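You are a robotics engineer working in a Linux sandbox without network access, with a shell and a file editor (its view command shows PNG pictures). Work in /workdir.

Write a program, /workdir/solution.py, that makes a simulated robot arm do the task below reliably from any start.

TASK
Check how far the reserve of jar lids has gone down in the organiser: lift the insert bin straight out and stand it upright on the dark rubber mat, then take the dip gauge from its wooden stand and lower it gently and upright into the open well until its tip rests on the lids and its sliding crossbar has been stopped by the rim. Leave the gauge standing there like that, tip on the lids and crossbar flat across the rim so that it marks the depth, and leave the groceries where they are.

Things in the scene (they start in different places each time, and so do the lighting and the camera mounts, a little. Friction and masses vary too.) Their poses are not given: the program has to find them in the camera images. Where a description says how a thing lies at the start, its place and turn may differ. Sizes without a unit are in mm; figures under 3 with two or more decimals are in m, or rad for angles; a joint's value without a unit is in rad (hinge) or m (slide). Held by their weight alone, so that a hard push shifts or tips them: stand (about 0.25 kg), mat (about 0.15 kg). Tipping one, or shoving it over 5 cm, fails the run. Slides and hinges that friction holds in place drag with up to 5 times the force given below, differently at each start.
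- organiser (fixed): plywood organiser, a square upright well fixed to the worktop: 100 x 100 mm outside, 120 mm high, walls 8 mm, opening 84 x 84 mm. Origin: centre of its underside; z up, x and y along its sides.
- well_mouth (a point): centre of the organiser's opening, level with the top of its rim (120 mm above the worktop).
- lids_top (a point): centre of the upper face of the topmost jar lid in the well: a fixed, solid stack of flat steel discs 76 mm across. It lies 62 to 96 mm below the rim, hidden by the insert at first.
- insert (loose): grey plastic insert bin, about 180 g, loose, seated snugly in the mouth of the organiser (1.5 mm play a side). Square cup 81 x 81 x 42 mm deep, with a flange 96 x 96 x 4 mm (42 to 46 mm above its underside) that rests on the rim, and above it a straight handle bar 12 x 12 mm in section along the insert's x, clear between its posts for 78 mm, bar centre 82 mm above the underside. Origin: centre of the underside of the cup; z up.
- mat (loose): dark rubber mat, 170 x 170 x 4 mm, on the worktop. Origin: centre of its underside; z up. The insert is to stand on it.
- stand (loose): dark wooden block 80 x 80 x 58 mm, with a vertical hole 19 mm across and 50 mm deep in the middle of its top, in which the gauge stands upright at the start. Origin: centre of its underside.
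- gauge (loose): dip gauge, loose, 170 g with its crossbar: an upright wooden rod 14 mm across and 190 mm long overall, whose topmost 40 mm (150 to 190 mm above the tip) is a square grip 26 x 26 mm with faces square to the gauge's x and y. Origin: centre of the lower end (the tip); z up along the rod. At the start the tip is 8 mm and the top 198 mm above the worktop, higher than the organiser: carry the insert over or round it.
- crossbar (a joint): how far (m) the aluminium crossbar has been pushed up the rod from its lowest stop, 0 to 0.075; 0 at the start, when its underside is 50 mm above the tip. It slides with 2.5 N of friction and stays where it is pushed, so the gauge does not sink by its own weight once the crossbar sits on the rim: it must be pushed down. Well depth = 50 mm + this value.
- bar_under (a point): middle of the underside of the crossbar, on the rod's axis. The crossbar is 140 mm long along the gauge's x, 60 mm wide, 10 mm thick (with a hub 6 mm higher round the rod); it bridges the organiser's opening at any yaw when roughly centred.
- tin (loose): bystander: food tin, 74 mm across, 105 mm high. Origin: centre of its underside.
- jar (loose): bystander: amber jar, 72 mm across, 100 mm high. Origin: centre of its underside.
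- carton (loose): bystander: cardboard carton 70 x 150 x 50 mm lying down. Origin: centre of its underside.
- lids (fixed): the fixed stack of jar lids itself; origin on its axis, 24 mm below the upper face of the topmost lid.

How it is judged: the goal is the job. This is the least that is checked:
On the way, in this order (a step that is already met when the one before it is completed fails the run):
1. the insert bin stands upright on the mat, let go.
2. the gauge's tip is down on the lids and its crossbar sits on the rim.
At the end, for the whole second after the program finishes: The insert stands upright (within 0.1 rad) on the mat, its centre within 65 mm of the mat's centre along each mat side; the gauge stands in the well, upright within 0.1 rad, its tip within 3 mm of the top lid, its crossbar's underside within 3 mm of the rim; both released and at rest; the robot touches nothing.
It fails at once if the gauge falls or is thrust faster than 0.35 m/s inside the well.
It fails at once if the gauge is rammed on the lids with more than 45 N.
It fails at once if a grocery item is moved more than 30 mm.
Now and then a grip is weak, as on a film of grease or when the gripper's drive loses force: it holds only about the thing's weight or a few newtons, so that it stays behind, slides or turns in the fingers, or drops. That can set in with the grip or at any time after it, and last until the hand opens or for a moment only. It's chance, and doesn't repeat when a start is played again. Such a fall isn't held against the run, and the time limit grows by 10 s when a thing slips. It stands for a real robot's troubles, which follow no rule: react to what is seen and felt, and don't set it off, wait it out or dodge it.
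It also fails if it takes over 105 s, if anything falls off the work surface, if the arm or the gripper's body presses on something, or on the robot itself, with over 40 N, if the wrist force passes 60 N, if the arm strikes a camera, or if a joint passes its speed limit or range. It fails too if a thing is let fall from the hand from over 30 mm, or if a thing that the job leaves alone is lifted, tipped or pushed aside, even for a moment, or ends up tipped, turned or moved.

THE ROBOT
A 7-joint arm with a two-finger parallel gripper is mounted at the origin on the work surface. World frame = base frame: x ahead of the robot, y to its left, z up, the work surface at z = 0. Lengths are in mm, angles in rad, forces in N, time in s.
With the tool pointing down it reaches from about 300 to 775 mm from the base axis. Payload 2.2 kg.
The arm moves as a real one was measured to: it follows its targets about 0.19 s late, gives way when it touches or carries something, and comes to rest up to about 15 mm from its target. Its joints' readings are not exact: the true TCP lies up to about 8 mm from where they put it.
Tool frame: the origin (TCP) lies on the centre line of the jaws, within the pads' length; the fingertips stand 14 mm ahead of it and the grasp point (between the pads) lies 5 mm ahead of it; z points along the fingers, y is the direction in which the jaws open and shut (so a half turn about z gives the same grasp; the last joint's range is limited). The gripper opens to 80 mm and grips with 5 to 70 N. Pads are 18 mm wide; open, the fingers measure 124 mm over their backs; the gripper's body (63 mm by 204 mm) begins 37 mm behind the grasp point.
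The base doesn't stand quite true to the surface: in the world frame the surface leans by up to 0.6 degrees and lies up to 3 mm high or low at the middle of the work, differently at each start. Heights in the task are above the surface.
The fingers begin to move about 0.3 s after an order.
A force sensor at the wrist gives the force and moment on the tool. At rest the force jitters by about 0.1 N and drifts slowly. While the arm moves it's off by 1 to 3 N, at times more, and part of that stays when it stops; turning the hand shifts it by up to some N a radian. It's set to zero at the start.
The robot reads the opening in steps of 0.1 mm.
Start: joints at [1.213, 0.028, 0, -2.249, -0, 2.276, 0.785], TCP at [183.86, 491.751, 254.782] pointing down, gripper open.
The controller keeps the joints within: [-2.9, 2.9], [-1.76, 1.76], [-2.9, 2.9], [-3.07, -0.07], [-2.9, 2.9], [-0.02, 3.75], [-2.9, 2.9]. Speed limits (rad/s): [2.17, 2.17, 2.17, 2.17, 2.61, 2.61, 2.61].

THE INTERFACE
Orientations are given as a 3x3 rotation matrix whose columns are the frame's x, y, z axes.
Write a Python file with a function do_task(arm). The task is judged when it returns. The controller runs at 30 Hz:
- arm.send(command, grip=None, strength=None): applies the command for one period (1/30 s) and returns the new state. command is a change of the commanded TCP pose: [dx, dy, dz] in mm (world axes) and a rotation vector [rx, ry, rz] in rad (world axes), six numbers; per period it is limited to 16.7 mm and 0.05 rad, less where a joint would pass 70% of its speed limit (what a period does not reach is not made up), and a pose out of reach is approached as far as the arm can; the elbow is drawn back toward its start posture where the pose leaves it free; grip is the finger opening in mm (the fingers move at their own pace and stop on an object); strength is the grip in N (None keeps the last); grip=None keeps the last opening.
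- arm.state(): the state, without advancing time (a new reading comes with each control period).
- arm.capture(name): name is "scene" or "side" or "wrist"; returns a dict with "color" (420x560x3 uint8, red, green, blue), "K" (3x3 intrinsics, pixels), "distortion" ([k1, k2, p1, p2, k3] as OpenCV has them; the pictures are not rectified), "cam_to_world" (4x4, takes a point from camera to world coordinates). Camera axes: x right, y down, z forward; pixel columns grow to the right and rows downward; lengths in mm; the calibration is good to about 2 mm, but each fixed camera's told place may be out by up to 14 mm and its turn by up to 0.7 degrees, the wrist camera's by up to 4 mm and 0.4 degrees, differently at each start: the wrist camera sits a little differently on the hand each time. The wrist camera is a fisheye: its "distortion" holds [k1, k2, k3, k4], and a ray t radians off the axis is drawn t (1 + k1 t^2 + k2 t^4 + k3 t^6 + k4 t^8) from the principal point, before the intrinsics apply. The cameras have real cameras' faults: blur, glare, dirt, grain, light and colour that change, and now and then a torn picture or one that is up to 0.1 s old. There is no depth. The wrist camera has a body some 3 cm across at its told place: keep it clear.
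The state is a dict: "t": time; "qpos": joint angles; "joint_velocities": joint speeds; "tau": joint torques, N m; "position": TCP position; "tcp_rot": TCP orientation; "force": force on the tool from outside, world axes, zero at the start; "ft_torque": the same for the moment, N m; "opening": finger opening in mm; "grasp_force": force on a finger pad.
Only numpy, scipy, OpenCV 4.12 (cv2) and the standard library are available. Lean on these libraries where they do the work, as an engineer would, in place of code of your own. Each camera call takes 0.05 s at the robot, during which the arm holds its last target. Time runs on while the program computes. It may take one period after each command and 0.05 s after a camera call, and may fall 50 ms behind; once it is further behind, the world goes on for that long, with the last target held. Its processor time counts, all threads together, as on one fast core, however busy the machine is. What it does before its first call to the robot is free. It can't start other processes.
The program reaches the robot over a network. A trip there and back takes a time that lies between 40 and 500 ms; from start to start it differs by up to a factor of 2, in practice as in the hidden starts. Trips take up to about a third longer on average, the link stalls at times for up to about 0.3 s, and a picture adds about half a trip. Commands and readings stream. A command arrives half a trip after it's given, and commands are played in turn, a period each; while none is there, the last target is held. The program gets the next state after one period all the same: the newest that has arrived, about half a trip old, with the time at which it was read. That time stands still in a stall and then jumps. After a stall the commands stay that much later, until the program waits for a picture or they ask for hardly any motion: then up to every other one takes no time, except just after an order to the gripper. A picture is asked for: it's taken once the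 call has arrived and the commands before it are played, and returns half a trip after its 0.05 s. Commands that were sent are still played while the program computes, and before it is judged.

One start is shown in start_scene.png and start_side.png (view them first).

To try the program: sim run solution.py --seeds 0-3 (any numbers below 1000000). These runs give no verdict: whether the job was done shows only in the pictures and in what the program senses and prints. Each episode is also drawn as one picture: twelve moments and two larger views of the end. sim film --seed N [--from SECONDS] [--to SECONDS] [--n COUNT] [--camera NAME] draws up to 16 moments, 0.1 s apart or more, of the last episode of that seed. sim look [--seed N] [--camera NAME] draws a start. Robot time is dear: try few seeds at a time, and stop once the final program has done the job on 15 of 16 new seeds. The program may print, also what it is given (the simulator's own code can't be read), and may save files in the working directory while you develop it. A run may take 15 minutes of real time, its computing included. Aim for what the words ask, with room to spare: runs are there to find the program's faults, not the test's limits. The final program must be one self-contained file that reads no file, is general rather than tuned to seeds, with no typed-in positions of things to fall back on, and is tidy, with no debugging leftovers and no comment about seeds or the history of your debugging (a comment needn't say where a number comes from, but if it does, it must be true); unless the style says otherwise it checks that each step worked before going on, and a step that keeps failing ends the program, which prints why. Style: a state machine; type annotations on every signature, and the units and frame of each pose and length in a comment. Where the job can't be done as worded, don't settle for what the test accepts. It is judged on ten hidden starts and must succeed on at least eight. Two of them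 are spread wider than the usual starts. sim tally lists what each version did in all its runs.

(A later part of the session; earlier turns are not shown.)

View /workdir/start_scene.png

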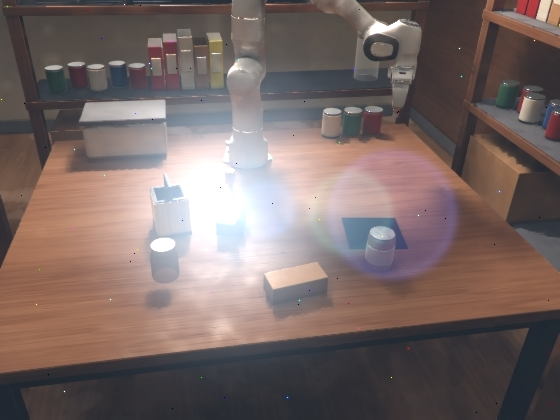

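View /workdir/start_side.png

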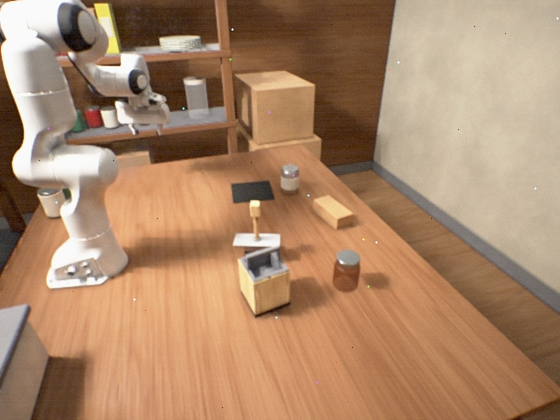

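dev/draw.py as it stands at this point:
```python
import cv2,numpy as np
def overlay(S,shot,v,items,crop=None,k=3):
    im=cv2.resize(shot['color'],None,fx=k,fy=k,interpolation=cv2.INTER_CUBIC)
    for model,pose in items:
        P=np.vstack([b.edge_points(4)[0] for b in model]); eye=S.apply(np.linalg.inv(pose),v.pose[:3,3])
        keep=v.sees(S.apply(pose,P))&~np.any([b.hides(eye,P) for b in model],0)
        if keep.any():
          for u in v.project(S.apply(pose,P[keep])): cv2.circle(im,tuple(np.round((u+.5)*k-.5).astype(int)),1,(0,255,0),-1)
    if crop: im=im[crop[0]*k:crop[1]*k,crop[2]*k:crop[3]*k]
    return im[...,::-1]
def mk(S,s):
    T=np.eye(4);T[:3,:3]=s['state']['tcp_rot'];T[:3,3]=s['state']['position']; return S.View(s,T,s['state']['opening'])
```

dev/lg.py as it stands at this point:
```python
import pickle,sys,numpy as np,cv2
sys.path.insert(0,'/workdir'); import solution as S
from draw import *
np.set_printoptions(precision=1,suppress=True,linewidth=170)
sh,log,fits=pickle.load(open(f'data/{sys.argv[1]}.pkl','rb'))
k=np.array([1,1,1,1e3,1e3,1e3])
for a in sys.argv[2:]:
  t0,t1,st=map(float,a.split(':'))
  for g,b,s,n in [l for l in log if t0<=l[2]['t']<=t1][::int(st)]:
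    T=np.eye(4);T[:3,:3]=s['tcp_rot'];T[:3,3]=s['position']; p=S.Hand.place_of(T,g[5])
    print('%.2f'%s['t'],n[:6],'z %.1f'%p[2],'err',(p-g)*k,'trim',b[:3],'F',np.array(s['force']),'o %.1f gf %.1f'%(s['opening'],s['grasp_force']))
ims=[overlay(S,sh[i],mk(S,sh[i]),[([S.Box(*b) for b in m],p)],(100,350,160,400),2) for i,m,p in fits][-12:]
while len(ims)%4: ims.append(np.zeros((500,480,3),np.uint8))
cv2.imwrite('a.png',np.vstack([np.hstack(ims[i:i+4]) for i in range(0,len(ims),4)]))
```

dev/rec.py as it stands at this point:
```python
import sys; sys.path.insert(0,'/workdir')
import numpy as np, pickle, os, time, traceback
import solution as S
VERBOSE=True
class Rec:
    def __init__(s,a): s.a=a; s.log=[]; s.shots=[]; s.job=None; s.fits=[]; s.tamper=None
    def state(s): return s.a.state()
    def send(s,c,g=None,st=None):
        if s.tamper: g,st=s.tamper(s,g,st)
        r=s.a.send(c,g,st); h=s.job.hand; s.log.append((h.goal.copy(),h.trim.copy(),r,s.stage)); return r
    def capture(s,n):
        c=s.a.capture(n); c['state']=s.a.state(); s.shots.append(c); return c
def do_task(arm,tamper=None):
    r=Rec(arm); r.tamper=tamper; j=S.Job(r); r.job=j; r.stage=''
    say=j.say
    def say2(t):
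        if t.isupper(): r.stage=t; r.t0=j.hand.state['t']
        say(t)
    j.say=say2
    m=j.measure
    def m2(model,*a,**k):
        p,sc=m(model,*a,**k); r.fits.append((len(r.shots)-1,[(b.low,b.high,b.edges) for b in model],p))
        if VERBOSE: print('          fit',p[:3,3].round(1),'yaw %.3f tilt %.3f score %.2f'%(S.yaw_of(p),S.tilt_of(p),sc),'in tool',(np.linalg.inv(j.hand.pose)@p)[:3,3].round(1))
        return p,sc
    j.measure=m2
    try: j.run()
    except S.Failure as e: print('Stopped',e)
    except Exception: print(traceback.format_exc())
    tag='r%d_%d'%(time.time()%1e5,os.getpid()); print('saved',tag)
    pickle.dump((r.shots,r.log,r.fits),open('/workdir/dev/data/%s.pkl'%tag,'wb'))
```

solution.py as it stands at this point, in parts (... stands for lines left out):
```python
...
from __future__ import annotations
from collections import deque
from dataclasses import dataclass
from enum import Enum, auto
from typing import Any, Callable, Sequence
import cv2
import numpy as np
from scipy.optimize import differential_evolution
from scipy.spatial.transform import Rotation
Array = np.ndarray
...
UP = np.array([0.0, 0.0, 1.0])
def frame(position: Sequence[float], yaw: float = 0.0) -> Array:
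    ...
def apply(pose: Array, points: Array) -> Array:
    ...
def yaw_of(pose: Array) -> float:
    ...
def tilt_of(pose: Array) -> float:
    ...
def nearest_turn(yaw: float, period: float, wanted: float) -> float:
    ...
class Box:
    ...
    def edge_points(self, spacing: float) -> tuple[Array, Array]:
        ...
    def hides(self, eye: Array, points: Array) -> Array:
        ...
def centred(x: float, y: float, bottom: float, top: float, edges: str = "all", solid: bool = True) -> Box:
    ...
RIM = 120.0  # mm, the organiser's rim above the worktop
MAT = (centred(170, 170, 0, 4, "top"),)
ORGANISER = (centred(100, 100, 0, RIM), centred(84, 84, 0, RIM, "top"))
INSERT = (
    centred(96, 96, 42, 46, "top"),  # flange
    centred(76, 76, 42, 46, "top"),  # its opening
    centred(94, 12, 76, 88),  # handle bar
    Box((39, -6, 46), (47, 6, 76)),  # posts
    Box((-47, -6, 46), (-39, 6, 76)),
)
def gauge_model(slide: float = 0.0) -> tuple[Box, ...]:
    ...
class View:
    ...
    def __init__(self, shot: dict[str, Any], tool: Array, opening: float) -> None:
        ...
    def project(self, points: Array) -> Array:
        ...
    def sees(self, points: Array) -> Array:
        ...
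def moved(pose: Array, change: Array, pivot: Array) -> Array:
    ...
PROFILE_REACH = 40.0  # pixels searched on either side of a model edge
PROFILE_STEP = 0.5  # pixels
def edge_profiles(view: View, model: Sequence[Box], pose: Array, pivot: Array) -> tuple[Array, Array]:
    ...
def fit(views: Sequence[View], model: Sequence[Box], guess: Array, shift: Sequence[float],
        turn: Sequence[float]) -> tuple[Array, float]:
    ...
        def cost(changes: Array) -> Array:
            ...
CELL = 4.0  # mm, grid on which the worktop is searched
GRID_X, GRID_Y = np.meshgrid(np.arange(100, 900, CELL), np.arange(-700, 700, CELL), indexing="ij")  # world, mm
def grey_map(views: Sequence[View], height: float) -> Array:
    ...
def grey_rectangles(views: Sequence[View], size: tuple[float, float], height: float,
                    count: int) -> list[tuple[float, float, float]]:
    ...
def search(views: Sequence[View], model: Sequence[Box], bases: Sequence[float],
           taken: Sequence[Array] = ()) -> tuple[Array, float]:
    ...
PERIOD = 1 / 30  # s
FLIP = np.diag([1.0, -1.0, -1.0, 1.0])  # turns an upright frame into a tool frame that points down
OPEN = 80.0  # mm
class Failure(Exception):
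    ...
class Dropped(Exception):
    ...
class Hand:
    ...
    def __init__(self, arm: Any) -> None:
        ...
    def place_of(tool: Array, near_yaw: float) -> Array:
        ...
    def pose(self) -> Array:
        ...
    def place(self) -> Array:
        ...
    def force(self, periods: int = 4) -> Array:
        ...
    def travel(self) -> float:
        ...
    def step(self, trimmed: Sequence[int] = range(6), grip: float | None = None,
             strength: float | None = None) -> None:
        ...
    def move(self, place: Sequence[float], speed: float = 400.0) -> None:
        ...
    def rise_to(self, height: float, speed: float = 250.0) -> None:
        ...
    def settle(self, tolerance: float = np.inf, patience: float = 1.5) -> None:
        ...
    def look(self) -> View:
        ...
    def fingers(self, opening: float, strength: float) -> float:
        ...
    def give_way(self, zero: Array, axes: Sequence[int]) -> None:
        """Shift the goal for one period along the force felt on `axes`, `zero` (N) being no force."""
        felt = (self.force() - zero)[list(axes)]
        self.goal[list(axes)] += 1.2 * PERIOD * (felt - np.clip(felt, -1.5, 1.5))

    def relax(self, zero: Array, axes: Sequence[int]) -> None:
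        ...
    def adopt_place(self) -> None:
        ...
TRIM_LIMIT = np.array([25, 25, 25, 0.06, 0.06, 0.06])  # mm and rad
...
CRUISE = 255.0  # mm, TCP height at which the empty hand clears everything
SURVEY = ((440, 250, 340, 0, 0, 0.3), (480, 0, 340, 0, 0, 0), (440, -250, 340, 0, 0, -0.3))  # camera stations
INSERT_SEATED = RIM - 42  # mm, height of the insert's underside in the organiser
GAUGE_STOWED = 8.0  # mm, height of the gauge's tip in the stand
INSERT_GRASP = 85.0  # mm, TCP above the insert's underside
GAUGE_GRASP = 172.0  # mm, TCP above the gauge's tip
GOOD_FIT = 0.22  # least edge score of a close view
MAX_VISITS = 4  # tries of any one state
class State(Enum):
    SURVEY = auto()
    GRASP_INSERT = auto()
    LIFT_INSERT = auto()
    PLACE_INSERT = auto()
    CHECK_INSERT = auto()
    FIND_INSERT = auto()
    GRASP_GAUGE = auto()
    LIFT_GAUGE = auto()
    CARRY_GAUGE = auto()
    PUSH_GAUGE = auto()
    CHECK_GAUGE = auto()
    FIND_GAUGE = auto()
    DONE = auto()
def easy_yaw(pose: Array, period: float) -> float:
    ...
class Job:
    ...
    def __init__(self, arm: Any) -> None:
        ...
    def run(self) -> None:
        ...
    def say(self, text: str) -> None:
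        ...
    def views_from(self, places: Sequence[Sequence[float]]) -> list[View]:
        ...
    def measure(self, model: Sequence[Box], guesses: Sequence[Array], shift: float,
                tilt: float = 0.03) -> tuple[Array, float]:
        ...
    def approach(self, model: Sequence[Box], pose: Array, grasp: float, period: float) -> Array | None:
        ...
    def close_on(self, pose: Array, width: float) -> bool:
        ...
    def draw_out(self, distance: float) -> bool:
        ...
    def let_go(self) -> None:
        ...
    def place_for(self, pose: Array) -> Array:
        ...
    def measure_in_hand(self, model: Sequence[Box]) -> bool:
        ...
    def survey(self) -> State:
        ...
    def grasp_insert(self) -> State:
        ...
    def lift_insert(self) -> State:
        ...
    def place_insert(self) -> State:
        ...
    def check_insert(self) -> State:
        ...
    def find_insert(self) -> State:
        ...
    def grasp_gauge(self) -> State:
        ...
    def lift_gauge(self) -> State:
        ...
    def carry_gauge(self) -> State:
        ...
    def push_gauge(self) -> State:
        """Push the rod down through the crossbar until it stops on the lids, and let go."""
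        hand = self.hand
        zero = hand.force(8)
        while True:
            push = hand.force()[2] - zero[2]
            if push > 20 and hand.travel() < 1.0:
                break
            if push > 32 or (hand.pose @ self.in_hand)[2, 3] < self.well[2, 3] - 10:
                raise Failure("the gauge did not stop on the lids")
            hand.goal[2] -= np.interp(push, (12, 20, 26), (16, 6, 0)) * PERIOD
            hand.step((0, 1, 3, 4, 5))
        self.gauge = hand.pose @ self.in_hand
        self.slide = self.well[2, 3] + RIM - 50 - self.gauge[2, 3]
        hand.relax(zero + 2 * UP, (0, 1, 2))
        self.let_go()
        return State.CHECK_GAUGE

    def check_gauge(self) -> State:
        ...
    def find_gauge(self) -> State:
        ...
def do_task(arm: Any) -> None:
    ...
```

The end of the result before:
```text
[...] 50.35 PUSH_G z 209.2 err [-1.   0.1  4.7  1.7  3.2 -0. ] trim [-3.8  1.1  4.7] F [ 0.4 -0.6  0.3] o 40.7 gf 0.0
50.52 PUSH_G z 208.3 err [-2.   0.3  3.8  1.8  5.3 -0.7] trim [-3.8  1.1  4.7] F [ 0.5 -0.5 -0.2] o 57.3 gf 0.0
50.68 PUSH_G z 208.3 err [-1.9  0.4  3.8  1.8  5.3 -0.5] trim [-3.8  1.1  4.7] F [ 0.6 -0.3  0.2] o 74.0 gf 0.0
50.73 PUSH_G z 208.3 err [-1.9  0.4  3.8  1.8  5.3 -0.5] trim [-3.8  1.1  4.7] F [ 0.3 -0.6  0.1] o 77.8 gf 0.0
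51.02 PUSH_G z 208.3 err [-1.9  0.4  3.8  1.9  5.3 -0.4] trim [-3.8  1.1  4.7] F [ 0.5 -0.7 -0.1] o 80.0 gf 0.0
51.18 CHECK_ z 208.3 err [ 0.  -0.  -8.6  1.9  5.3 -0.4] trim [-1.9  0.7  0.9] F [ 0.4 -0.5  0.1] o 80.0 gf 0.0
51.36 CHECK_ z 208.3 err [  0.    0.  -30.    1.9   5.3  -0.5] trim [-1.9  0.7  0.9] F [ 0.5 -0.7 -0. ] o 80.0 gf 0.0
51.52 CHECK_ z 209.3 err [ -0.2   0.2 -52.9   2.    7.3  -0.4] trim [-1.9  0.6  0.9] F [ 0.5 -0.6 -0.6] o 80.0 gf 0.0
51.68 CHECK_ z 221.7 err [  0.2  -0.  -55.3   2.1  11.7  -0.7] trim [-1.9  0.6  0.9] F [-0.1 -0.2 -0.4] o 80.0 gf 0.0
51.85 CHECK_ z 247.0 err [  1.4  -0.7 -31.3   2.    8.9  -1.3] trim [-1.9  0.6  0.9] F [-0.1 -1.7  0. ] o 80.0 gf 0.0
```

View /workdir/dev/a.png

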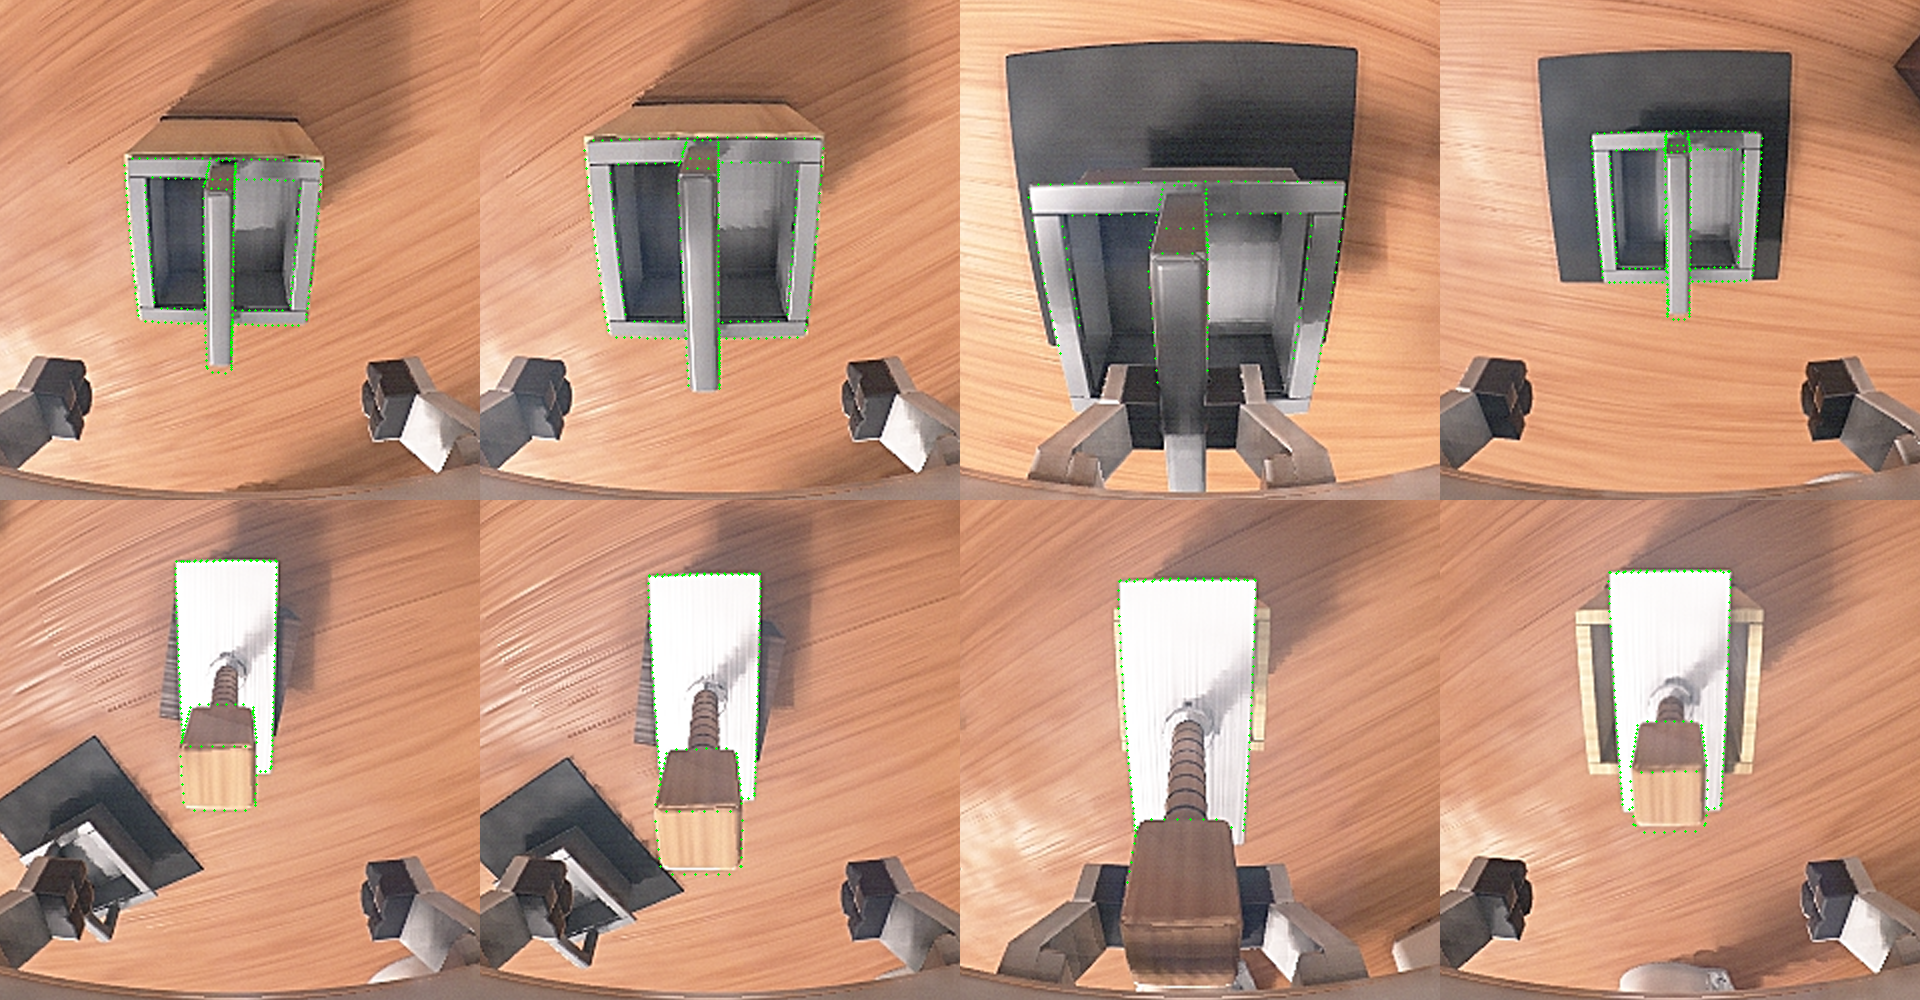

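```bash
cd /workdir/dev; cat > t2.py <<'EOF'
import pickle,glob,sys; sys.path.insert(0,'/workdir'); import solution as S
from draw import *
C=[]
for f in sorted(glob.glob('data/r*.pkl')):
    sh,log,fits=pickle.load(open(f,'rb'))
    C+=[(mk(S,sh[i]),p) for i,m,p in fits if len(m)==5]
def model(o,L,w=96,b=12): return (S.centred(w,w,42,46,'top'),S.centred(o,o,42,46,'top'),S.centred(L,b,76,88),S.Box((39,-b/2,46),(L/2,b/2,76)),S.Box((-L/2,-b/2,46),(-39,b/2,76)))
for a in [(76,94),(75,94),(77,94),(78,94),(79,94),(77,90),(77,92),(78,90),(78,92)]:
    r=[S.fit([v],model(*a),p,(6,6,8),(.04,.04,.05)) for v,p in C]
    print(a,np.mean([x[1] for x in r]).round(3),np.round([x[0][2,3]-c[1][2,3] for x,c in zip(r,C)],1))
EOF
python3 t2.py; cd ..; sed -i 's/^VERBOSE=True/VERBOSE=False/' dev/rec.py; sed -i 's/(12, 20, 26), (16, 6, 0)/(13, 20, 26), (22, 8, 0)/; s/+= 1.2 \* PERIOD/+= 2.0 * PERIOD/' solution.py; sim run dev/rec.py --seeds 3-10
```

```text
(76, 94) 0.324 [ 0.  -0.  -0.1 -0.3 -0.2  0.1  0.3 -0.2  0.   0.   0.  -0.4]
(75, 94) 0.31 [ 0.6 -1.  -2.   0.5  1.3  1.3  0.5  1.5  1.   0.5  0.   0.7]
(77, 94) 0.328 [ 0.  -0.5 -0.5 -0.9 -1.8 -0.8  0.  -1.1 -1.  -0.8 -0.6 -2.3]
(78, 94) 0.323 [-1.6 -2.1 -1.  -1.5 -3.4 -1.7 -0.4 -2.1 -2.4 -1.5 -1.  -3.6]
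(79, 94) 0.307 [-2.6 -3.1 -1.2 -2.9 -4.9 -2.8 -0.5 -3.1 -3.5 -2.7 -1.  -4.4]
(77, 90) 0.345 [ 0.8 -0.9  0.3 -0.7 -1.6 -0.6  0.8 -1.  -0.7 -1.1 -0.3 -2. ]
(77, 92) 0.336 [ 1.1 -0.6 -0.  -0.9 -1.7 -1.   0.6 -0.8 -2.  -1.3 -0.4 -1.9]
(78, 90) 0.34 [-0.6 -2.4 -0.6 -0.9 -3.1 -1.7  0.4 -2.3 -2.4 -2.  -0.5 -3. ]
(78, 92) 0.332 [-0.6 -2.2 -0.8 -1.1 -3.8 -1.8 -0.3 -2.  -1.8 -1.4 -0.6 -3.3]
seed 3: ran (55.58 s, 1.63 s of it while the program computed)
  peaks (forces smoothed over 0.04 s; joint_speed as a share of its limit): {'wrist_N': 21.35, 'joint_speed': 0.27}
  printed:
      0.0 s  SURVEY
      6.7 s  GRASP_INSERT
     16.6 s  LIFT_INSERT
     21.7 s  PLACE_INSERT
     28.3 s  CHECK_INSERT
     30.6 s  insert on the mat at [-2.6 -7.6  8.4] 0.019 0.33 0.49
     30.6 s  GRASP_GAUGE
     39.3 s  LIFT_GAUGE
     41.6 s  CARRY_GAUGE
     45.5 s  PUSH_GAUGE
     52.3 s  CHECK_GAUGE
     54.0 s  gauge [ 4.9 -1.3 49.5] 0.027 0.41 19.0
    saved r21328_10887
seed 4: ran (55.19 s, 1.88 s of it while the program computed)
  peaks (forces smoothed over 0.04 s; joint_speed as a share of its limit): {'wrist_N': 20.47, 'joint_speed': 0.33}
  printed:
      0.0 s  SURVEY
      6.5 s  GRASP_INSERT
     15.0 s  LIFT_INSERT
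     19.4 s  PLACE_INSERT
     25.4 s  CHECK_INSERT
     27.5 s  insert on the mat at [ 1.9 10.1  7.9] 0.018 0.32 0.46
     27.5 s  GRASP_GAUGE
     37.6 s  LIFT_GAUGE
     40.0 s  CARRY_GAUGE
     44.4 s  PUSH_GAUGE
     52.1 s  CHECK_GAUGE
     53.7 s  gauge [-5.2 -0.1 30.9] 0.025 0.40 38.8
    saved r21328_10889
seed 5: ran (46.25 s, 1.59 s of it while the program computed)
  peaks (forces smoothed over 0.04 s; joint_speed as a share of its limit): {'wrist_N': 10.52, 'joint_speed': 0.35}
  printed:
      0.0 s  SURVEY
      6.8 s  GRASP_INSERT
     15.6 s  LIFT_INSERT
     18.7 s  PLACE_INSERT
     25.2 s  CHECK_INSERT
     27.6 s  insert on the mat at [-7.  -8.3 10.3] 0.035 0.35 0.47
     27.6 s  GRASP_GAUGE
     36.5 s  LIFT_GAUGE
     38.1 s  the part has left the fingers
     38.1 s  FIND_GAUGE
    Stopped gauge lost
    saved r21336_10888
seed 6: ran (53.23 s, 1.86 s of it while the program computed)
  peaks (forces smoothed over 0.04 s; joint_speed as a share of its limit): {'wrist_N': 24.64, 'joint_speed': 0.3}
  printed:
      0.0 s  SURVEY
      6.8 s  GRASP_INSERT
     15.6 s  LIFT_INSERT
     19.0 s  PLACE_INSERT
     25.4 s  CHECK_INSERT
     27.7 s  insert on the mat at [-3.9 -0.7  7.3] 0.021 0.26 0.41
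     27.7 s  GRASP_GAUGE
     35.0 s  LIFT_GAUGE
     37.2 s  CARRY_GAUGE
     42.2 s  PUSH_GAUGE
     49.9 s  CHECK_GAUGE
     51.7 s  gauge [-0.2 -2.9 18.6] 0.024 0.40 50.6
    saved r21332_10891
seed 7: ran (52.06 s, 1.43 s of it while the program computed)
  peaks (forces smoothed over 0.04 s; joint_speed as a share of its limit): {'wrist_N': 24.45, 'joint_speed': 0.25}
  printed:
      0.0 s  SURVEY
      6.4 s  GRASP_INSERT
     15.0 s  LIFT_INSERT
     19.4 s  PLACE_INSERT
     25.8 s  CHECK_INSERT
     27.9 s  insert on the mat at [-3.8 -3.5  8.6] 0.010 0.34 0.48
     27.9 s  GRASP_GAUGE
     35.7 s  LIFT_GAUGE
     38.0 s  CARRY_GAUGE
     41.3 s  PUSH_GAUGE
     48.9 s  CHECK_GAUGE
     50.6 s  gauge [-1.8  1.  33.7] 0.037 0.39 33.5
    saved r21407_13518
seed 8: ran (55.05 s, 1.03 s of it while the program computed)
  peaks (forces smoothed over 0.04 s; joint_speed as a share of its limit): {'wrist_N': 21.72, 'joint_speed': 0.47}
  printed:
      0.0 s  SURVEY
      6.9 s  GRASP_INSERT
     15.6 s  LIFT_INSERT
     19.9 s  PLACE_INSERT
     26.0 s  CHECK_INSERT
     28.6 s  insert on the mat at [-4.1 -5.9  6.7] 0.060 0.34 0.50
     28.6 s  GRASP_GAUGE
     38.0 s  LIFT_GAUGE
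     40.5 s  CARRY_GAUGE
     44.3 s  PUSH_GAUGE
     51.8 s  CHECK_GAUGE
     53.6 s  gauge [ 3.5  1.1 34.4] 0.028 0.38 34.6
    saved r21411_13526
seed 9: ran (54.33 s, 1.82 s of it while the program computed)
  peaks (forces smoothed over 0.04 s; joint_speed as a share of its limit): {'wrist_N': 20.06, 'joint_speed': 0.49}
  printed:
      0.0 s  SURVEY
      6.5 s  GRASP_INSERT
     15.0 s  LIFT_INSERT
     20.4 s  PLACE_INSERT
     26.8 s  CHECK_INSERT
     29.0 s  insert on the mat at [-4.3 -5.9  8.8] 0.015 0.34 0.47
     29.0 s  GRASP_GAUGE
     36.5 s  LIFT_GAUGE
     38.8 s  CARRY_GAUGE
     43.5 s  PUSH_GAUGE
     51.2 s  CHECK_GAUGE
     52.8 s  gauge [-0.8 -2.6 30.6] 0.013 0.40 37.8
    saved r21413_13609
seed 10: ran (54.23 s, 1.79 s of it while the program computed)
  peaks (forces smoothed over 0.04 s; joint_speed as a share of its limit): {'wrist_N': 20.96, 'joint_speed': 0.36}
  printed:
      0.0 s  SURVEY
      6.8 s  GRASP_INSERT
     15.6 s  LIFT_INSERT
     20.6 s  PLACE_INSERT
     26.6 s  CHECK_INSERT
     28.8 s  insert on the mat at [-7.1 -0.6  7.4] 0.041 0.32 0.48
     28.8 s  GRASP_GAUGE
     38.1 s  LIFT_GAUGE
     40.4 s  CARRY_GAUGE
     44.4 s  PUSH_GAUGE
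     51.0 s  CHECK_GAUGE
     52.8 s  gauge [-4.9  2.3 49.8] 0.026 0.43 18.3
    saved r21413_13666
seed 3 drawn, picture: /workdir/pics/film_17_3.png
seed 4 drawn, picture: /workdir/pics/film_17_4.png
seed 5 drawn, picture: /workdir/pics/film_17_5.png
seed 6 drawn, picture: /workdir/pics/film_17_6.png
seed 7 drawn, picture: /workdir/pics/film_17_7.png
seed 8 drawn, picture: /workdir/pics/film_17_8.png
seed 9 drawn, picture: /workdir/pics/film_17_9.png
seed 10 drawn, picture: /workdir/pics/film_17_10.png
8 run
```

```bash
cd /workdir/dev; python3 lg.py r21328_10887 8:16.6:8; echo;  python3 lg.py r21332_10891 42:50:8; echo; python3 lg.py r21336_10888 35.8:39:2; sim film --seed 5 --from 36.5 --to 40 --n 12 --camera side
python3 - <<'EOF'
import pickle,glob,numpy as np
for f in sorted(glob.glob('data/r*.pkl')):
    sh,log,fits=pickle.load(open(f,'rb'))
    print(f,[(n[:7],round(min(l[2]['grasp_force'] for l in log if l[3]==n),1)) for n in ('LIFT_INSERT','LIFT_GAUGE','CARRY_GAUGE') if any(l[3]==n for l in log)])
EOF
```

```text
8.01 GRASP_ z 340.0 err [ -1.8 -28.2   4.3  -3.8   0.9 -21.2] trim [ 1.7 -0.2  2.8] F [-0.2 -0.4 -0.2] o 80.5 gf 0.0
8.28 GRASP_ z 339.2 err [ -1.6 -81.2  12.7  -4.2   3.  -47.6] trim [ 2.2 -0.4  2.9] F [-1.1 -0.5  0.6] o 80.5 gf 0.0
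8.54 GRASP_ z 329.4 err [   0.8 -123.8   15.9    1.5   24.8  -62.8] trim [ 2.2 -0.4  2.9] F [ 0.6 -1.4 -0.5] o 80.5 gf 0.0
8.81 GRASP_ z 319.1 err [   0.7 -146.7   20.6    3.4   28.1  -78.4] trim [ 2.2 -0.4  2.9] F [-0.3 -1.5  0.6] o 80.5 gf 0.0
9.07 GRASP_ z 305.9 err [  -1.5 -148.7   22.6    2.8   22.1  -80.6] trim [ 2.2 -0.4  2.9] F [ 1.3  0.8 -0.5] o 80.5 gf 0.0
9.34 GRASP_ z 294.3 err [  -9.5 -135.6   24.3   -1.     7.   -70.9] trim [ 2.2 -0.4  2.9] F [-1.  -0.5  0.9] o 80.5 gf 0.0
9.61 GRASP_ z 280.0 err [ -14.3 -107.2   19.8    3.8    2.5  -52.8] trim [ 2.2 -0.4  2.9] F [-0.5 -0.5  0.4] o 80.5 gf 0.0
9.88 GRASP_ z 268.7 err [-12.2 -63.2  13.3  17.3   9.6 -27.2] trim [ 2.2 -0.4  2.9] F [ 0.1 -0.2 -0.3] o 80.5 gf 0.0
10.14 GRASP_ z 259.4 err [ -7.  -17.7   4.4  20.7  10.6   3.3] trim [ 2.2 -0.4  2.9] F [-0.7  0.8 -0.4] o 80.5 gf 0.0
10.40 GRASP_ z 255.4 err [-3.9 -1.5  0.4 25.3 11.9 13.7] trim [ 4.4 -0.4  2.9] F [-0.1  0.2 -0.6] o 80.5 gf 0.0
10.68 GRASP_ z 256.2 err [-0.6 -3.   1.2 16.8  4.   8.8] trim [4.4 0.5 2.5] F [-0.2 -0.3 -0.5] o 80.5 gf 0.0
11.42 GRASP_ z 255.0 err [-1.   0.3  4.4  4.1 -2.6  2.1] trim [4.5 0.8 2.3] F [ 0.  -0.4 -0.3] o 80.5 gf 0.0
11.69 GRASP_ z 254.8 err [-7.8  0.3 35.8  3.7 -2.5  6.8] trim [4.4 0.6 2.4] F [-0.1  0.1 -0.1] o 80.5 gf 0.0
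11.96 GRASP_ z 238.4 err [-5.2 -2.7 23.7 -3.   7.5  2.8] trim [4.4 1.9 2.3] F [ 0.2  0.5 -0.6] o 80.5 gf 0.0
12.22 GRASP_ z 213.4 err [-1.4 -2.7 -1.3 -6.1 16.1  0.4] trim [4.4 3.3 2.3] F [-0.3 -0.2 -0.6] o 80.5 gf 0.0
12.49 GRASP_ z 214.1 err [-0.   0.2 -0.6 -4.8  8.2  1.7] trim [4.5 3.2 3.4] F [ 0.4 -0.2 -0.1] o 80.5 gf 0.0
13.17 GRASP_ z 214.5 err [ 1.6  0.8  1.6 -5.9 -1.2  0.7] trim [3.5 2.6 2.9] F [-0.2 -0.2 -0.2] o 80.5 gf 0.0
13.43 GRASP_ z 214.5 err [ 1.7  0.7 14.1 -6.4 -1.4 -1. ] trim [3.  2.4 3.2] F [ 0.3 -0.2 -0.5] o 80.5 gf 0.0
13.70 GRASP_ z 212.1 err [ 2.1  1.1 29.3 -6.  -5.4 -2.8] trim [1.9 1.9 3. ] F [-0.2 -0.1  0.2] o 64.0 gf 0.0
13.97 GRASP_ z 195.5 err [ 1.2  0.5 25.3 -4.7 -5.2 -4.5] trim [1.4 1.6 3.1] F [-0.3 -0.2 -0.4] o 55.0 gf 0.0
14.22 GRASP_ z 178.5 err [ 0.3 -0.1 10.  -5.  -1.5 -5. ] trim [1.4 1.7 3.1] F [ 0.2 -0.7 -0.2] o 55.0 gf 0.0
14.50 GRASP_ z 171.5 err [ 0.6 -0.1  3.  -5.8 -1.1 -5.1] trim [1.1 1.7 3.1] F [ 0.  -0.2 -0.5] o 55.0 gf 0.0
14.76 GRASP_ z 171.5 err [ 0.9  0.   3.  -6.5 -3.  -4.7] trim [0.7 1.7 1.9] F [-0.2 -0.1 -0.2] o 55.0 gf 0.0
15.03 GRASP_ z 171.4 err [ 0.9  0.2  2.9 -6.6 -3.8 -5.3] trim [0.3 1.7 0.6] F [-0.3 -0.2 -0.3] o 55.0 gf 0.0
15.30 GRASP_ z 170.4 err [ 0.1  0.1  1.9 -3.9 -2.6 -6.5] trim [ 0.2  1.6 -0.3] F [-0.1 -0.4 -0. ] o 55.0 gf 0.0
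15.57 GRASP_ z 169.7 err [-0.3 -0.2  1.2 -1.4 -1.  -4. ] trim [ 0.4  1.6 -0.7] F [ 0.  -0.3 -0. ] o 55.0 gf 0.0
15.83 GRASP_ z 169.0 err [-0.2 -0.3  0.5 -0.4 -0.3 -1.6] trim [ 0.4  1.6 -0.7] F [ 0.4 -0.3 -0.3] o 55.0 gf 0.0
16.09 GRASP_ z 168.9 err [-0.3 -0.3  0.4 -0.4 -0.1 -1.1] trim [ 0.4  1.6 -0.7] F [ 0.  -0.2 -0.2] o 46.6 gf 0.0
16.35 GRASP_ z 168.8 err [-0.3 -0.2  0.3 -0.4 -0.1 -1.1] trim [ 0.4  1.6 -0.7] F [ 0.3 -0.1 -0.1] o 21.0 gf 0.0

42.00 CARRY_ z 264.6 err [ -4.3   2.    0.6 -11.6   3.9   5.1] trim [ 2.6 -3.   4.7] F [-0.1 -0.3 -1.6] o 25.9 gf 29.2
42.27 PUSH_G z 264.9 err [ -4.3   1.6   2.4 -11.1   2.6   4.2] trim [ 4.7 -3.8  4.3] F [-0.  -0.2 -1.6] o 25.9 gf 29.2
42.53 PUSH_G z 265.2 err [-3.5  1.4  8.5 -6.2 -1.   2.2] trim [ 6.3 -4.3  4.3] F [ 0.  -0.3 -1.6] o 25.9 gf 29.2
42.80 PUSH_G z 262.8 err [-1.6  0.7 12.  -1.5 -2.9  0.5] trim [ 7.  -4.7  4.3] F [ 0.4 -0.3 -1.4] o 25.9 gf 29.2
43.07 PUSH_G z 256.6 err [-0.   0.1 11.6  0.5 -1.2 -0. ] trim [ 7.  -4.7  4.3] F [-0.1 -0.1 -1.3] o 25.9 gf 29.2
43.33 PUSH_G z 251.0 err [ 1.2 -0.6 11.9  0.9  0.9 -0.1] trim [ 6.5 -4.5  4.3] F [ 0.4 -0.6 -1.5] o 25.9 gf 29.2
43.59 PUSH_G z 248.4 err [ 2.4 -1.3 15.2 -0.4 -0.9 -0.2] trim [ 5.4 -3.9  4.3] F [-0.5  0.5  1.5] o 25.9 gf 29.2
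43.87 PUSH_G z 246.9 err [ 3.6 -1.8 19.6 -1.6 -4.3 -0.1] trim [ 4.  -3.2  4.3] F [-0.7  0.5  2.1] o 25.9 gf 29.2
44.12 PUSH_G z 242.8 err [ 3.8 -1.9 21.3 -1.4 -3.9  0.1] trim [ 2.1 -2.2  4.3] F [-0.3  0.7  2.4] o 25.9 gf 29.2
44.40 PUSH_G z 237.4 err [ 3.7 -1.6 21.8 -2.2 -5.3  0.4] trim [ 0.6 -1.6  4.3] F [0.5 0.2 2. ] o 25.9 gf 29.2
44.67 PUSH_G z 232.0 err [ 3.5 -1.3 22.3 -2.9 -6.6  0.9] trim [-1.  -1.   4.3] F [ 1.1 -0.4  1.9] o 25.9 gf 29.2
44.93 PUSH_G z 226.4 err [ 2.5 -1.  22.5 -2.8 -5.7  1.7] trim [-2.1 -0.6  4.3] F [ 1.1 -0.6  1.9] o 25.9 gf 29.2
45.20 PUSH_G z 220.6 err [ 0.9 -0.6 22.6 -1.8 -3.3  1.6] trim [-2.6 -0.3  4.3] F [ 1.4 -0.4  2.1] o 25.9 gf 29.2
45.46 PUSH_G z 215.1 err [-0.3 -0.3 22.9 -0.7 -0.9  1. ] trim [-2.4 -0.2  4.3] F [ 1.7 -0.4  1.9] o 25.9 gf 29.2
45.73 PUSH_G z 209.1 err [-0.8 -0.1 22.8  0.1  0.3  0.4] trim [-2.  -0.1  4.3] F [ 1.  -0.2  2.4] o 25.9 gf 29.2
46.00 PUSH_G z 203.3 err [-0.8  0.  22.8  0.5  1.1  0.3] trim [-1.7 -0.1  4.3] F [ 0.2 -0.3  2.8] o 25.9 gf 29.2
46.27 PUSH_G z 201.5 err [-1.  -0.1 27.   0.9  0.6 -0.6] trim [-1.1 -0.1  4.3] F [-1.5  0.5  8.3] o 25.6 gf 70.0
46.53 PUSH_G z 201.5 err [-0.7 -0.2 32.8  0.6 -2.  -1.5] trim [-0.8 -0.   4.3] F [-3.1  1.4 13. ] o 25.6 gf 70.0
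46.80 PUSH_G z 201.4 err [-0.3 -0.2 37.1 -0.2 -4.9 -1.8] trim [-0.7  0.1  4.3] F [-4.4  1.9 17.5] o 25.6 gf 70.0
47.07 PUSH_G z 201.4 err [ 0.8 -0.4 33.8 -1.2 -7.2 -1.6] trim [-0.7  0.1  4.3] F [-5.2  2.5 21.4] o 25.6 gf 70.0
47.33 PUSH_G z 201.3 err [ 3.1 -1.  23.1 -1.8 -8.2 -1.3] trim [-0.7  0.1  4.3] F [-5.8  2.4 23.4] o 25.6 gf 70.0
47.59 PUSH_G z 201.4 err [ 5.4 -1.7 11.7 -2.1 -8.3 -1.2] trim [-0.7  0.1  4.3] F [-4.7  2.2 21.1] o 25.6 gf 70.0
47.87 PUSH_G z 201.5 err [ 6.8 -2.2  2.4 -2.3 -8.4 -0.8] trim [-0.7  0.1  4.3] F [-3.5  1.6 15. ] o 25.6 gf 70.0
48.13 PUSH_G z 201.6 err [ 6.3 -2.  -3.3 -2.2 -8.2 -1.2] trim [-0.7  0.1  4.3] F [-1.5  0.8  7.5] o 25.6 gf 70.0
48.40 PUSH_G z 201.7 err [ 5.5 -1.9 -5.1 -1.8 -7.2 -1.4] trim [-0.7  0.1  4.3] F [0.2 0.  1.2] o 25.6 gf 70.0
48.67 PUSH_G z 201.8 err [ 4.5 -1.6 -5.1 -0.1 -3.1 -1.5] trim [-0.7  0.1  4.3] F [-0.2 -0.4 -1.7] o 25.6 gf 70.0
48.92 PUSH_G z 202.5 err [ 3.7 -1.4 -4.3  1.  -0.6 -1.8] trim [-0.7  0.1  4.3] F [ 0.2 -0.4 -1.7] o 25.8 gf 40.0
49.20 PUSH_G z 204.1 err [ 4.  -1.5 -2.7 -0.2 -3.2 -1.6] trim [-0.7  0.1  4.3] F [ 0.4 -0.4  0.2] o 37.4 gf 0.0
49.45 PUSH_G z 205.6 err [ 4.2 -1.6 -1.2 -1.1 -5.3 -1.6] trim [-0.7  0.1  4.3] F [ 0.2 -0.2 -0.3] o 62.2 gf 0.0
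49.73 PUSH_G z 205.6 err [ 4.2 -1.6 -1.2 -1.3 -5.2 -1.5] trim [-0.7  0.1  4.3] F [ 0.1 -0.1 -0.1] o 79.8 gf 0.0
49.99 CHECK_ z 205.7 err [ 0.  -0.  -5.5 -1.4 -5.2 -1.4] trim [-4.8  1.7  5.5] F [ 0.1 -0.1 -0.3] o 80.0 gf 0.0

35.80 GRASP_ z 180.3 err [-0.1 -0.1  0.4 -0.  -0.1  0. ] trim [ 0.7  1.6 -0.9] F [ 0.4 -0.  -0.1] o 55.0 gf 0.0
35.86 GRASP_ z 180.2 err [-0.1 -0.   0.3 -0.  -0.   0. ] trim [ 0.7  1.6 -0.9] F [ 0.3 -0.1 -0.4] o 55.0 gf 0.0
35.93 GRASP_ z 180.1 err [-0.1 -0.   0.2 -0.   0.   0. ] trim [ 0.7  1.6 -0.9] F [ 0.4 -0.2 -0.1] o 55.0 gf 0.0
36.00 GRASP_ z 180.0 err [-0.1 -0.   0.1 -0.   0.1  0. ] trim [ 0.7  1.6 -0.9] F [ 0.2 -0.3 -0. ] o 55.0 gf 0.0
36.07 GRASP_ z 180.0 err [-0.1 -0.   0.1  0.   0.  -0. ] trim [ 0.7  1.6 -0.9] F [ 0.3  0.1 -0. ] o 52.8 gf 0.0
36.13 GRASP_ z 180.0 err [-0.1 -0.   0.1  0.   0.1  0. ] trim [ 0.7  1.6 -0.9] F [ 0.4 -0.2 -0.1] o 47.3 gf 0.0
36.19 GRASP_ z 180.0 err [-0.1 -0.   0.1  0.   0.1 -0. ] trim [ 0.7  1.6 -0.9] F [ 0.4 -0.2 -0.3] o 41.7 gf 0.0
36.27 GRASP_ z 180.0 err [-0.1 -0.   0.1  0.   0.  -0. ] trim [ 0.7  1.6 -0.9] F [ 0.3 -0.1  0.1] o 34.3 gf 0.0
36.33 GRASP_ z 180.0 err [-0.1  0.1  0.1  0.3 -0.2 -0. ] trim [ 0.7  1.6 -0.9] F [ 0.5 -0.   0.4] o 27.7 gf 0.0
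36.40 GRASP_ z 180.0 err [-0.   0.1  0.1  0.3 -0.3  0. ] trim [ 0.7  1.6 -0.9] F [ 0.2 -0.3  0.3] o 25.6 gf 70.0
36.47 GRASP_ z 180.0 err [-0.   0.1  0.1  0.3 -0.3  0. ] trim [ 0.7  1.6 -0.9] F [ 0.2 -0.2  0.8] o 25.6 gf 70.0
36.52 LIFT_G z 180.0 err [-0.   0.1 -0.   0.3 -0.3  0. ] trim [ 0.7  1.6 -0.9] F [ 0.1 -0.3  0.9] o 25.6 gf 70.0
36.60 LIFT_G z 180.0 err [-0.   0.2 -0.7  0.5 -0.4 -0. ] trim [ 0.7  1.6 -0.9] F [ 0.1 -0.2  0.5] o 26.0 gf 7.0
36.67 LIFT_G z 180.0 err [-0.1  0.2 -1.9  0.6 -0.3 -0.1] trim [ 0.7  1.6 -0.9] F [ 0.3 -0.2  0.3] o 26.0 gf 3.8
36.73 LIFT_G z 180.0 err [-0.   0.2 -3.6  0.5 -0.3 -0.1] trim [ 0.7  1.6 -0.9] F [ 0.4 -0.1  0.7] o 26.0 gf 3.6
36.81 LIFT_G z 180.0 err [-0.1  0.2 -5.9  0.6 -0.3 -0.1] trim [ 0.7  1.6 -0.9] F [ 0.3 -0.2  0.4] o 26.0 gf 3.6
36.87 LIFT_G z 180.0 err [-0.1  0.2 -8.7  0.6 -0.3 -0.1] trim [ 0.7  1.6 -0.9] F [0.2 0.  0.6] o 26.0 gf 3.6
36.93 LIFT_G z 180.0 err [ -0.1   0.2 -12.    0.5  -0.3  -0.1] trim [ 0.7  1.6 -0.9] F [0.2 0.  0.4] o 26.0 gf 3.6
37.00 LIFT_G z 180.0 err [ -0.1   0.2 -15.3   0.5  -0.3  -0.1] trim [ 0.7  1.6 -0.9] F [-0.  -0.2  0.3] o 26.0 gf 3.6
37.07 LIFT_G z 180.0 err [ -0.1   0.2 -18.7   0.5  -0.3  -0.1] trim [ 0.7  1.6 -0.9] F [ 0.2 -0.2  0.5] o 26.0 gf 3.6
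37.13 LIFT_G z 180.0 err [ -0.1   0.2 -22.    0.5  -0.3  -0.1] trim [ 0.7  1.6 -0.9] F [ 0.2 -0.2 -0.2] o 26.0 gf 3.6
37.20 LIFT_G z 180.1 err [ -0.    0.2 -25.2   0.6  -0.6  -0.1] trim [ 0.7  1.6 -0.9] F [ 0.  -0.1 -0.4] o 26.0 gf 3.6
37.27 LIFT_G z 180.9 err [  0.2   0.3 -27.8   1.   -1.9  -0.1] trim [ 0.7  1.6 -0.9] F [-0.1 -0.7 -0.4] o 26.0 gf 3.6
37.33 LIFT_G z 182.6 err [  0.8   0.3 -29.4   1.9  -4.7  -0.2] trim [ 0.7  1.6 -0.9] F [ 0.3 -0.5 -0.3] o 26.0 gf 3.6
37.40 LIFT_G z 185.0 err [  1.6   0.4 -30.3   3.3  -8.8  -0.3] trim [ 0.7  1.6 -0.9] F [-0.  -1.1 -0.6] o 26.0 gf 3.6
37.47 LIFT_G z 188.1 err [  2.5   0.5 -30.5   5.1 -13.8  -0.5] trim [ 0.7  1.6 -0.9] F [ 0.4 -0.4 -0.1] o 26.0 gf 3.6
37.53 LIFT_G z 191.4 err [  3.    0.6 -30.5   6.4 -17.6  -0.5] trim [ 0.7  1.6 -0.9] F [ 0.9 -0.5  0.2] o 26.1 gf 3.6
37.60 LIFT_G z 194.9 err [  3.3   0.6 -30.4   6.8 -19.3  -0.5] trim [ 0.7  1.6 -0.9] F [ 0.1 -0.6 -0.4] o 26.1 gf 3.6
37.67 LIFT_G z 198.4 err [  3.3   0.6 -30.2   6.7 -19.9  -0.6] trim [ 0.7  1.6 -0.9] F [-0.2 -0.2 -0.6] o 26.1 gf 3.6
37.73 LIFT_G z 202.0 err [  3.3   0.6 -30.    6.3 -19.5  -0.6] trim [ 0.7  1.6 -0.9] F [ 0.  -0.6 -0.1] o 26.0 gf 3.6
37.80 LIFT_G z 205.6 err [  3.2   0.6 -29.7   5.7 -18.2  -0.7] trim [ 0.7  1.6 -0.9] F [ 0.1 -0.6 -0.2] o 26.0 gf 3.6
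37.87 LIFT_G z 209.1 err [  3.1   0.6 -28.3   4.7 -16.1  -0.7] trim [-0.3  1.4 -0.9] F [ 0.2 -0.4 -0.5] o 26.0 gf 3.6
37.93 LIFT_G z 212.5 err [  3.    0.6 -31.1   3.7 -13.5  -0.8] trim [-0.9  1.3 -0.9] F [ 0.6 -0.1 -0.6] o 26.0 gf 3.6
38.00 LIFT_G z 215.9 err [  3.    0.6 -37.2   2.6 -11.   -0.8] trim [-1.3  1.2 -0.9] F [ 0.4  0.  -0.1] o 25.5 gf 3.6
38.07 LIFT_G z 219.4 err [  3.2   0.7 -45.9   2.   -8.9  -0.9] trim [-1.6  1.1 -0.9] F [ 0.5 -0.  -0.4] o 13.1 gf 0.0
38.13 FIND_G z 222.9 err [  3.3   1.1 -42.4   1.7  -7.6  -0.8] trim [-1.6  1.1 -0.9] F [ 0.1 -0.4  0.4] o 3.4 gf 0.0
38.19 FIND_G z 225.7 err [  3.2   1.3 -39.6   1.5  -6.6  -0.8] trim [-1.6  1.1 -0.9] F [ 0.2 -0.4 -0.4] o 1.0 gf 0.0
38.27 FIND_G z 229.6 err [  2.8   1.3 -35.7   0.6  -4.6  -0.6] trim [-1.6  1.1 -0.9] F [ 0.5 -0.8 -0.6] o 0.4 gf 0.0
38.33 FIND_G z 234.7 err [  2.4   1.3 -30.6  -0.8  -2.2  -0.5] trim [-1.6  1.1 -0.9] F [ 1.5 -0.5 -1.7] o 0.4 gf 0.0
38.40 FIND_G z 242.1 err [-0.   0.   3.4 -2.  -0.4 -0.6] trim [-3.9 -0.2 25. ] F [ 0.7 -0.5 -0.8] o 0.4 gf 0.0
38.46 FIND_G z 249.0 err [ 0.1  0.2  6.7 -1.5 -1.5 -0.8] trim [-3.9 -0.2 24.5] F [ 0.9 -0.9  0.7] o 0.4 gf 0.0
38.53 FIND_G z 255.9 err [ 0.   0.2  7.9 -0.1 -4.3 -0.8] trim [-4.  -0.3 23.6] F [-0.1 -0.9  0.5] o 0.4 gf 0.0
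38.60 FIND_G z 259.2 err [-0.3  0.1  6.2  0.6 -5.9 -0.8] trim [-3.9 -0.3 22.9] F [ 0.6 -1.   0.8] o 0.8 gf 0.0
38.67 FIND_G z 260.4 err [-0.6  0.1  5.4  0.8 -6.3 -0.7] trim [-3.8 -0.3 22.4] F [-0.2 -0.4  0.3] o 5.2 gf 0.0
38.73 FIND_G z 260.4 err [ 0.7  0.6  3.9  0.6 -5.8 -4.9] trim [-3.8 -0.3 22.2] F [-0.  -0.6 -0.5] o 11.3 gf 0.0
38.80 FIND_G z 260.4 err [  4.6   2.1  -0.8   0.3  -4.8 -17.6] trim [-3.9 -0.3 23.2] F [ 0.  -0.4  0.1] o 17.8 gf 0.0
38.86 FIND_G z 260.7 err [ 10.9   4.5  -7.8  -0.3  -3.1 -37.7] trim [-3.9 -0.2 23.7] F [-0.2 -0.6 -0.8] o 23.6 gf 0.0
38.93 FIND_G z 262.6 err [ 19.3   7.7 -15.3  -1.4  -0.7 -63.8] trim [-3.9 -0.2 23.9] F [ 0.3 -0.6 -0.3] o 31.1 gf 0.0
39.00 FIND_G z 265.4 err [ 29.2  11.5 -23.5  -1.6   0.2 -93.9] trim [-3.9 -0.2 23.8] F [ 0.4 -0.2 -0.2] o 37.8 gf 0.0
picture: /workdir/dev/pics/part_0_5.png
data/r21213_7176.pkl [('LIFT_IN', 70.0), ('LIFT_GA', 70.0), ('CARRY_G', 70.0)]
data/r21215_7173.pkl [('LIFT_IN', 70.0), ('LIFT_GA', 70.0), ('CARRY_G', 12.1)]
data/r21215_7175.pkl [('LIFT_IN', 70.0), ('LIFT_GA', 69.9), ('CARRY_G', 69.9)]
data/r21328_10887.pkl [('LIFT_IN', 70.0), ('LIFT_GA', 70.0), ('CARRY_G', 70.0)]
data/r21328_10889.pkl [('LIFT_IN', 70.0), ('LIFT_GA', 69.8), ('CARRY_G', 69.9)]
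data/r21332_10891.pkl [('LIFT_IN', 70.0), ('LIFT_GA', 29.2), ('CARRY_G', 29.2)]
data/r21336_10888.pkl [('LIFT_IN', 70.0), ('LIFT_GA', 0.0)]
data/r21407_13518.pkl [('LIFT_IN', 70.0), ('LIFT_GA', 70.0), ('CARRY_G', 70.0)]
data/r21411_13526.pkl [('LIFT_IN', 70.0), ('LIFT_GA', 69.9), ('CARRY_G', 69.9)]
data/r21413_13609.pkl [('LIFT_IN', 70.0), ('LIFT_GA', 69.8), ('CARRY_G', 69.9)]
data/r21413_13666.pkl [('LIFT_IN', 70.0), ('LIFT_GA', 69.9), ('CARRY_G', 69.9)]
```

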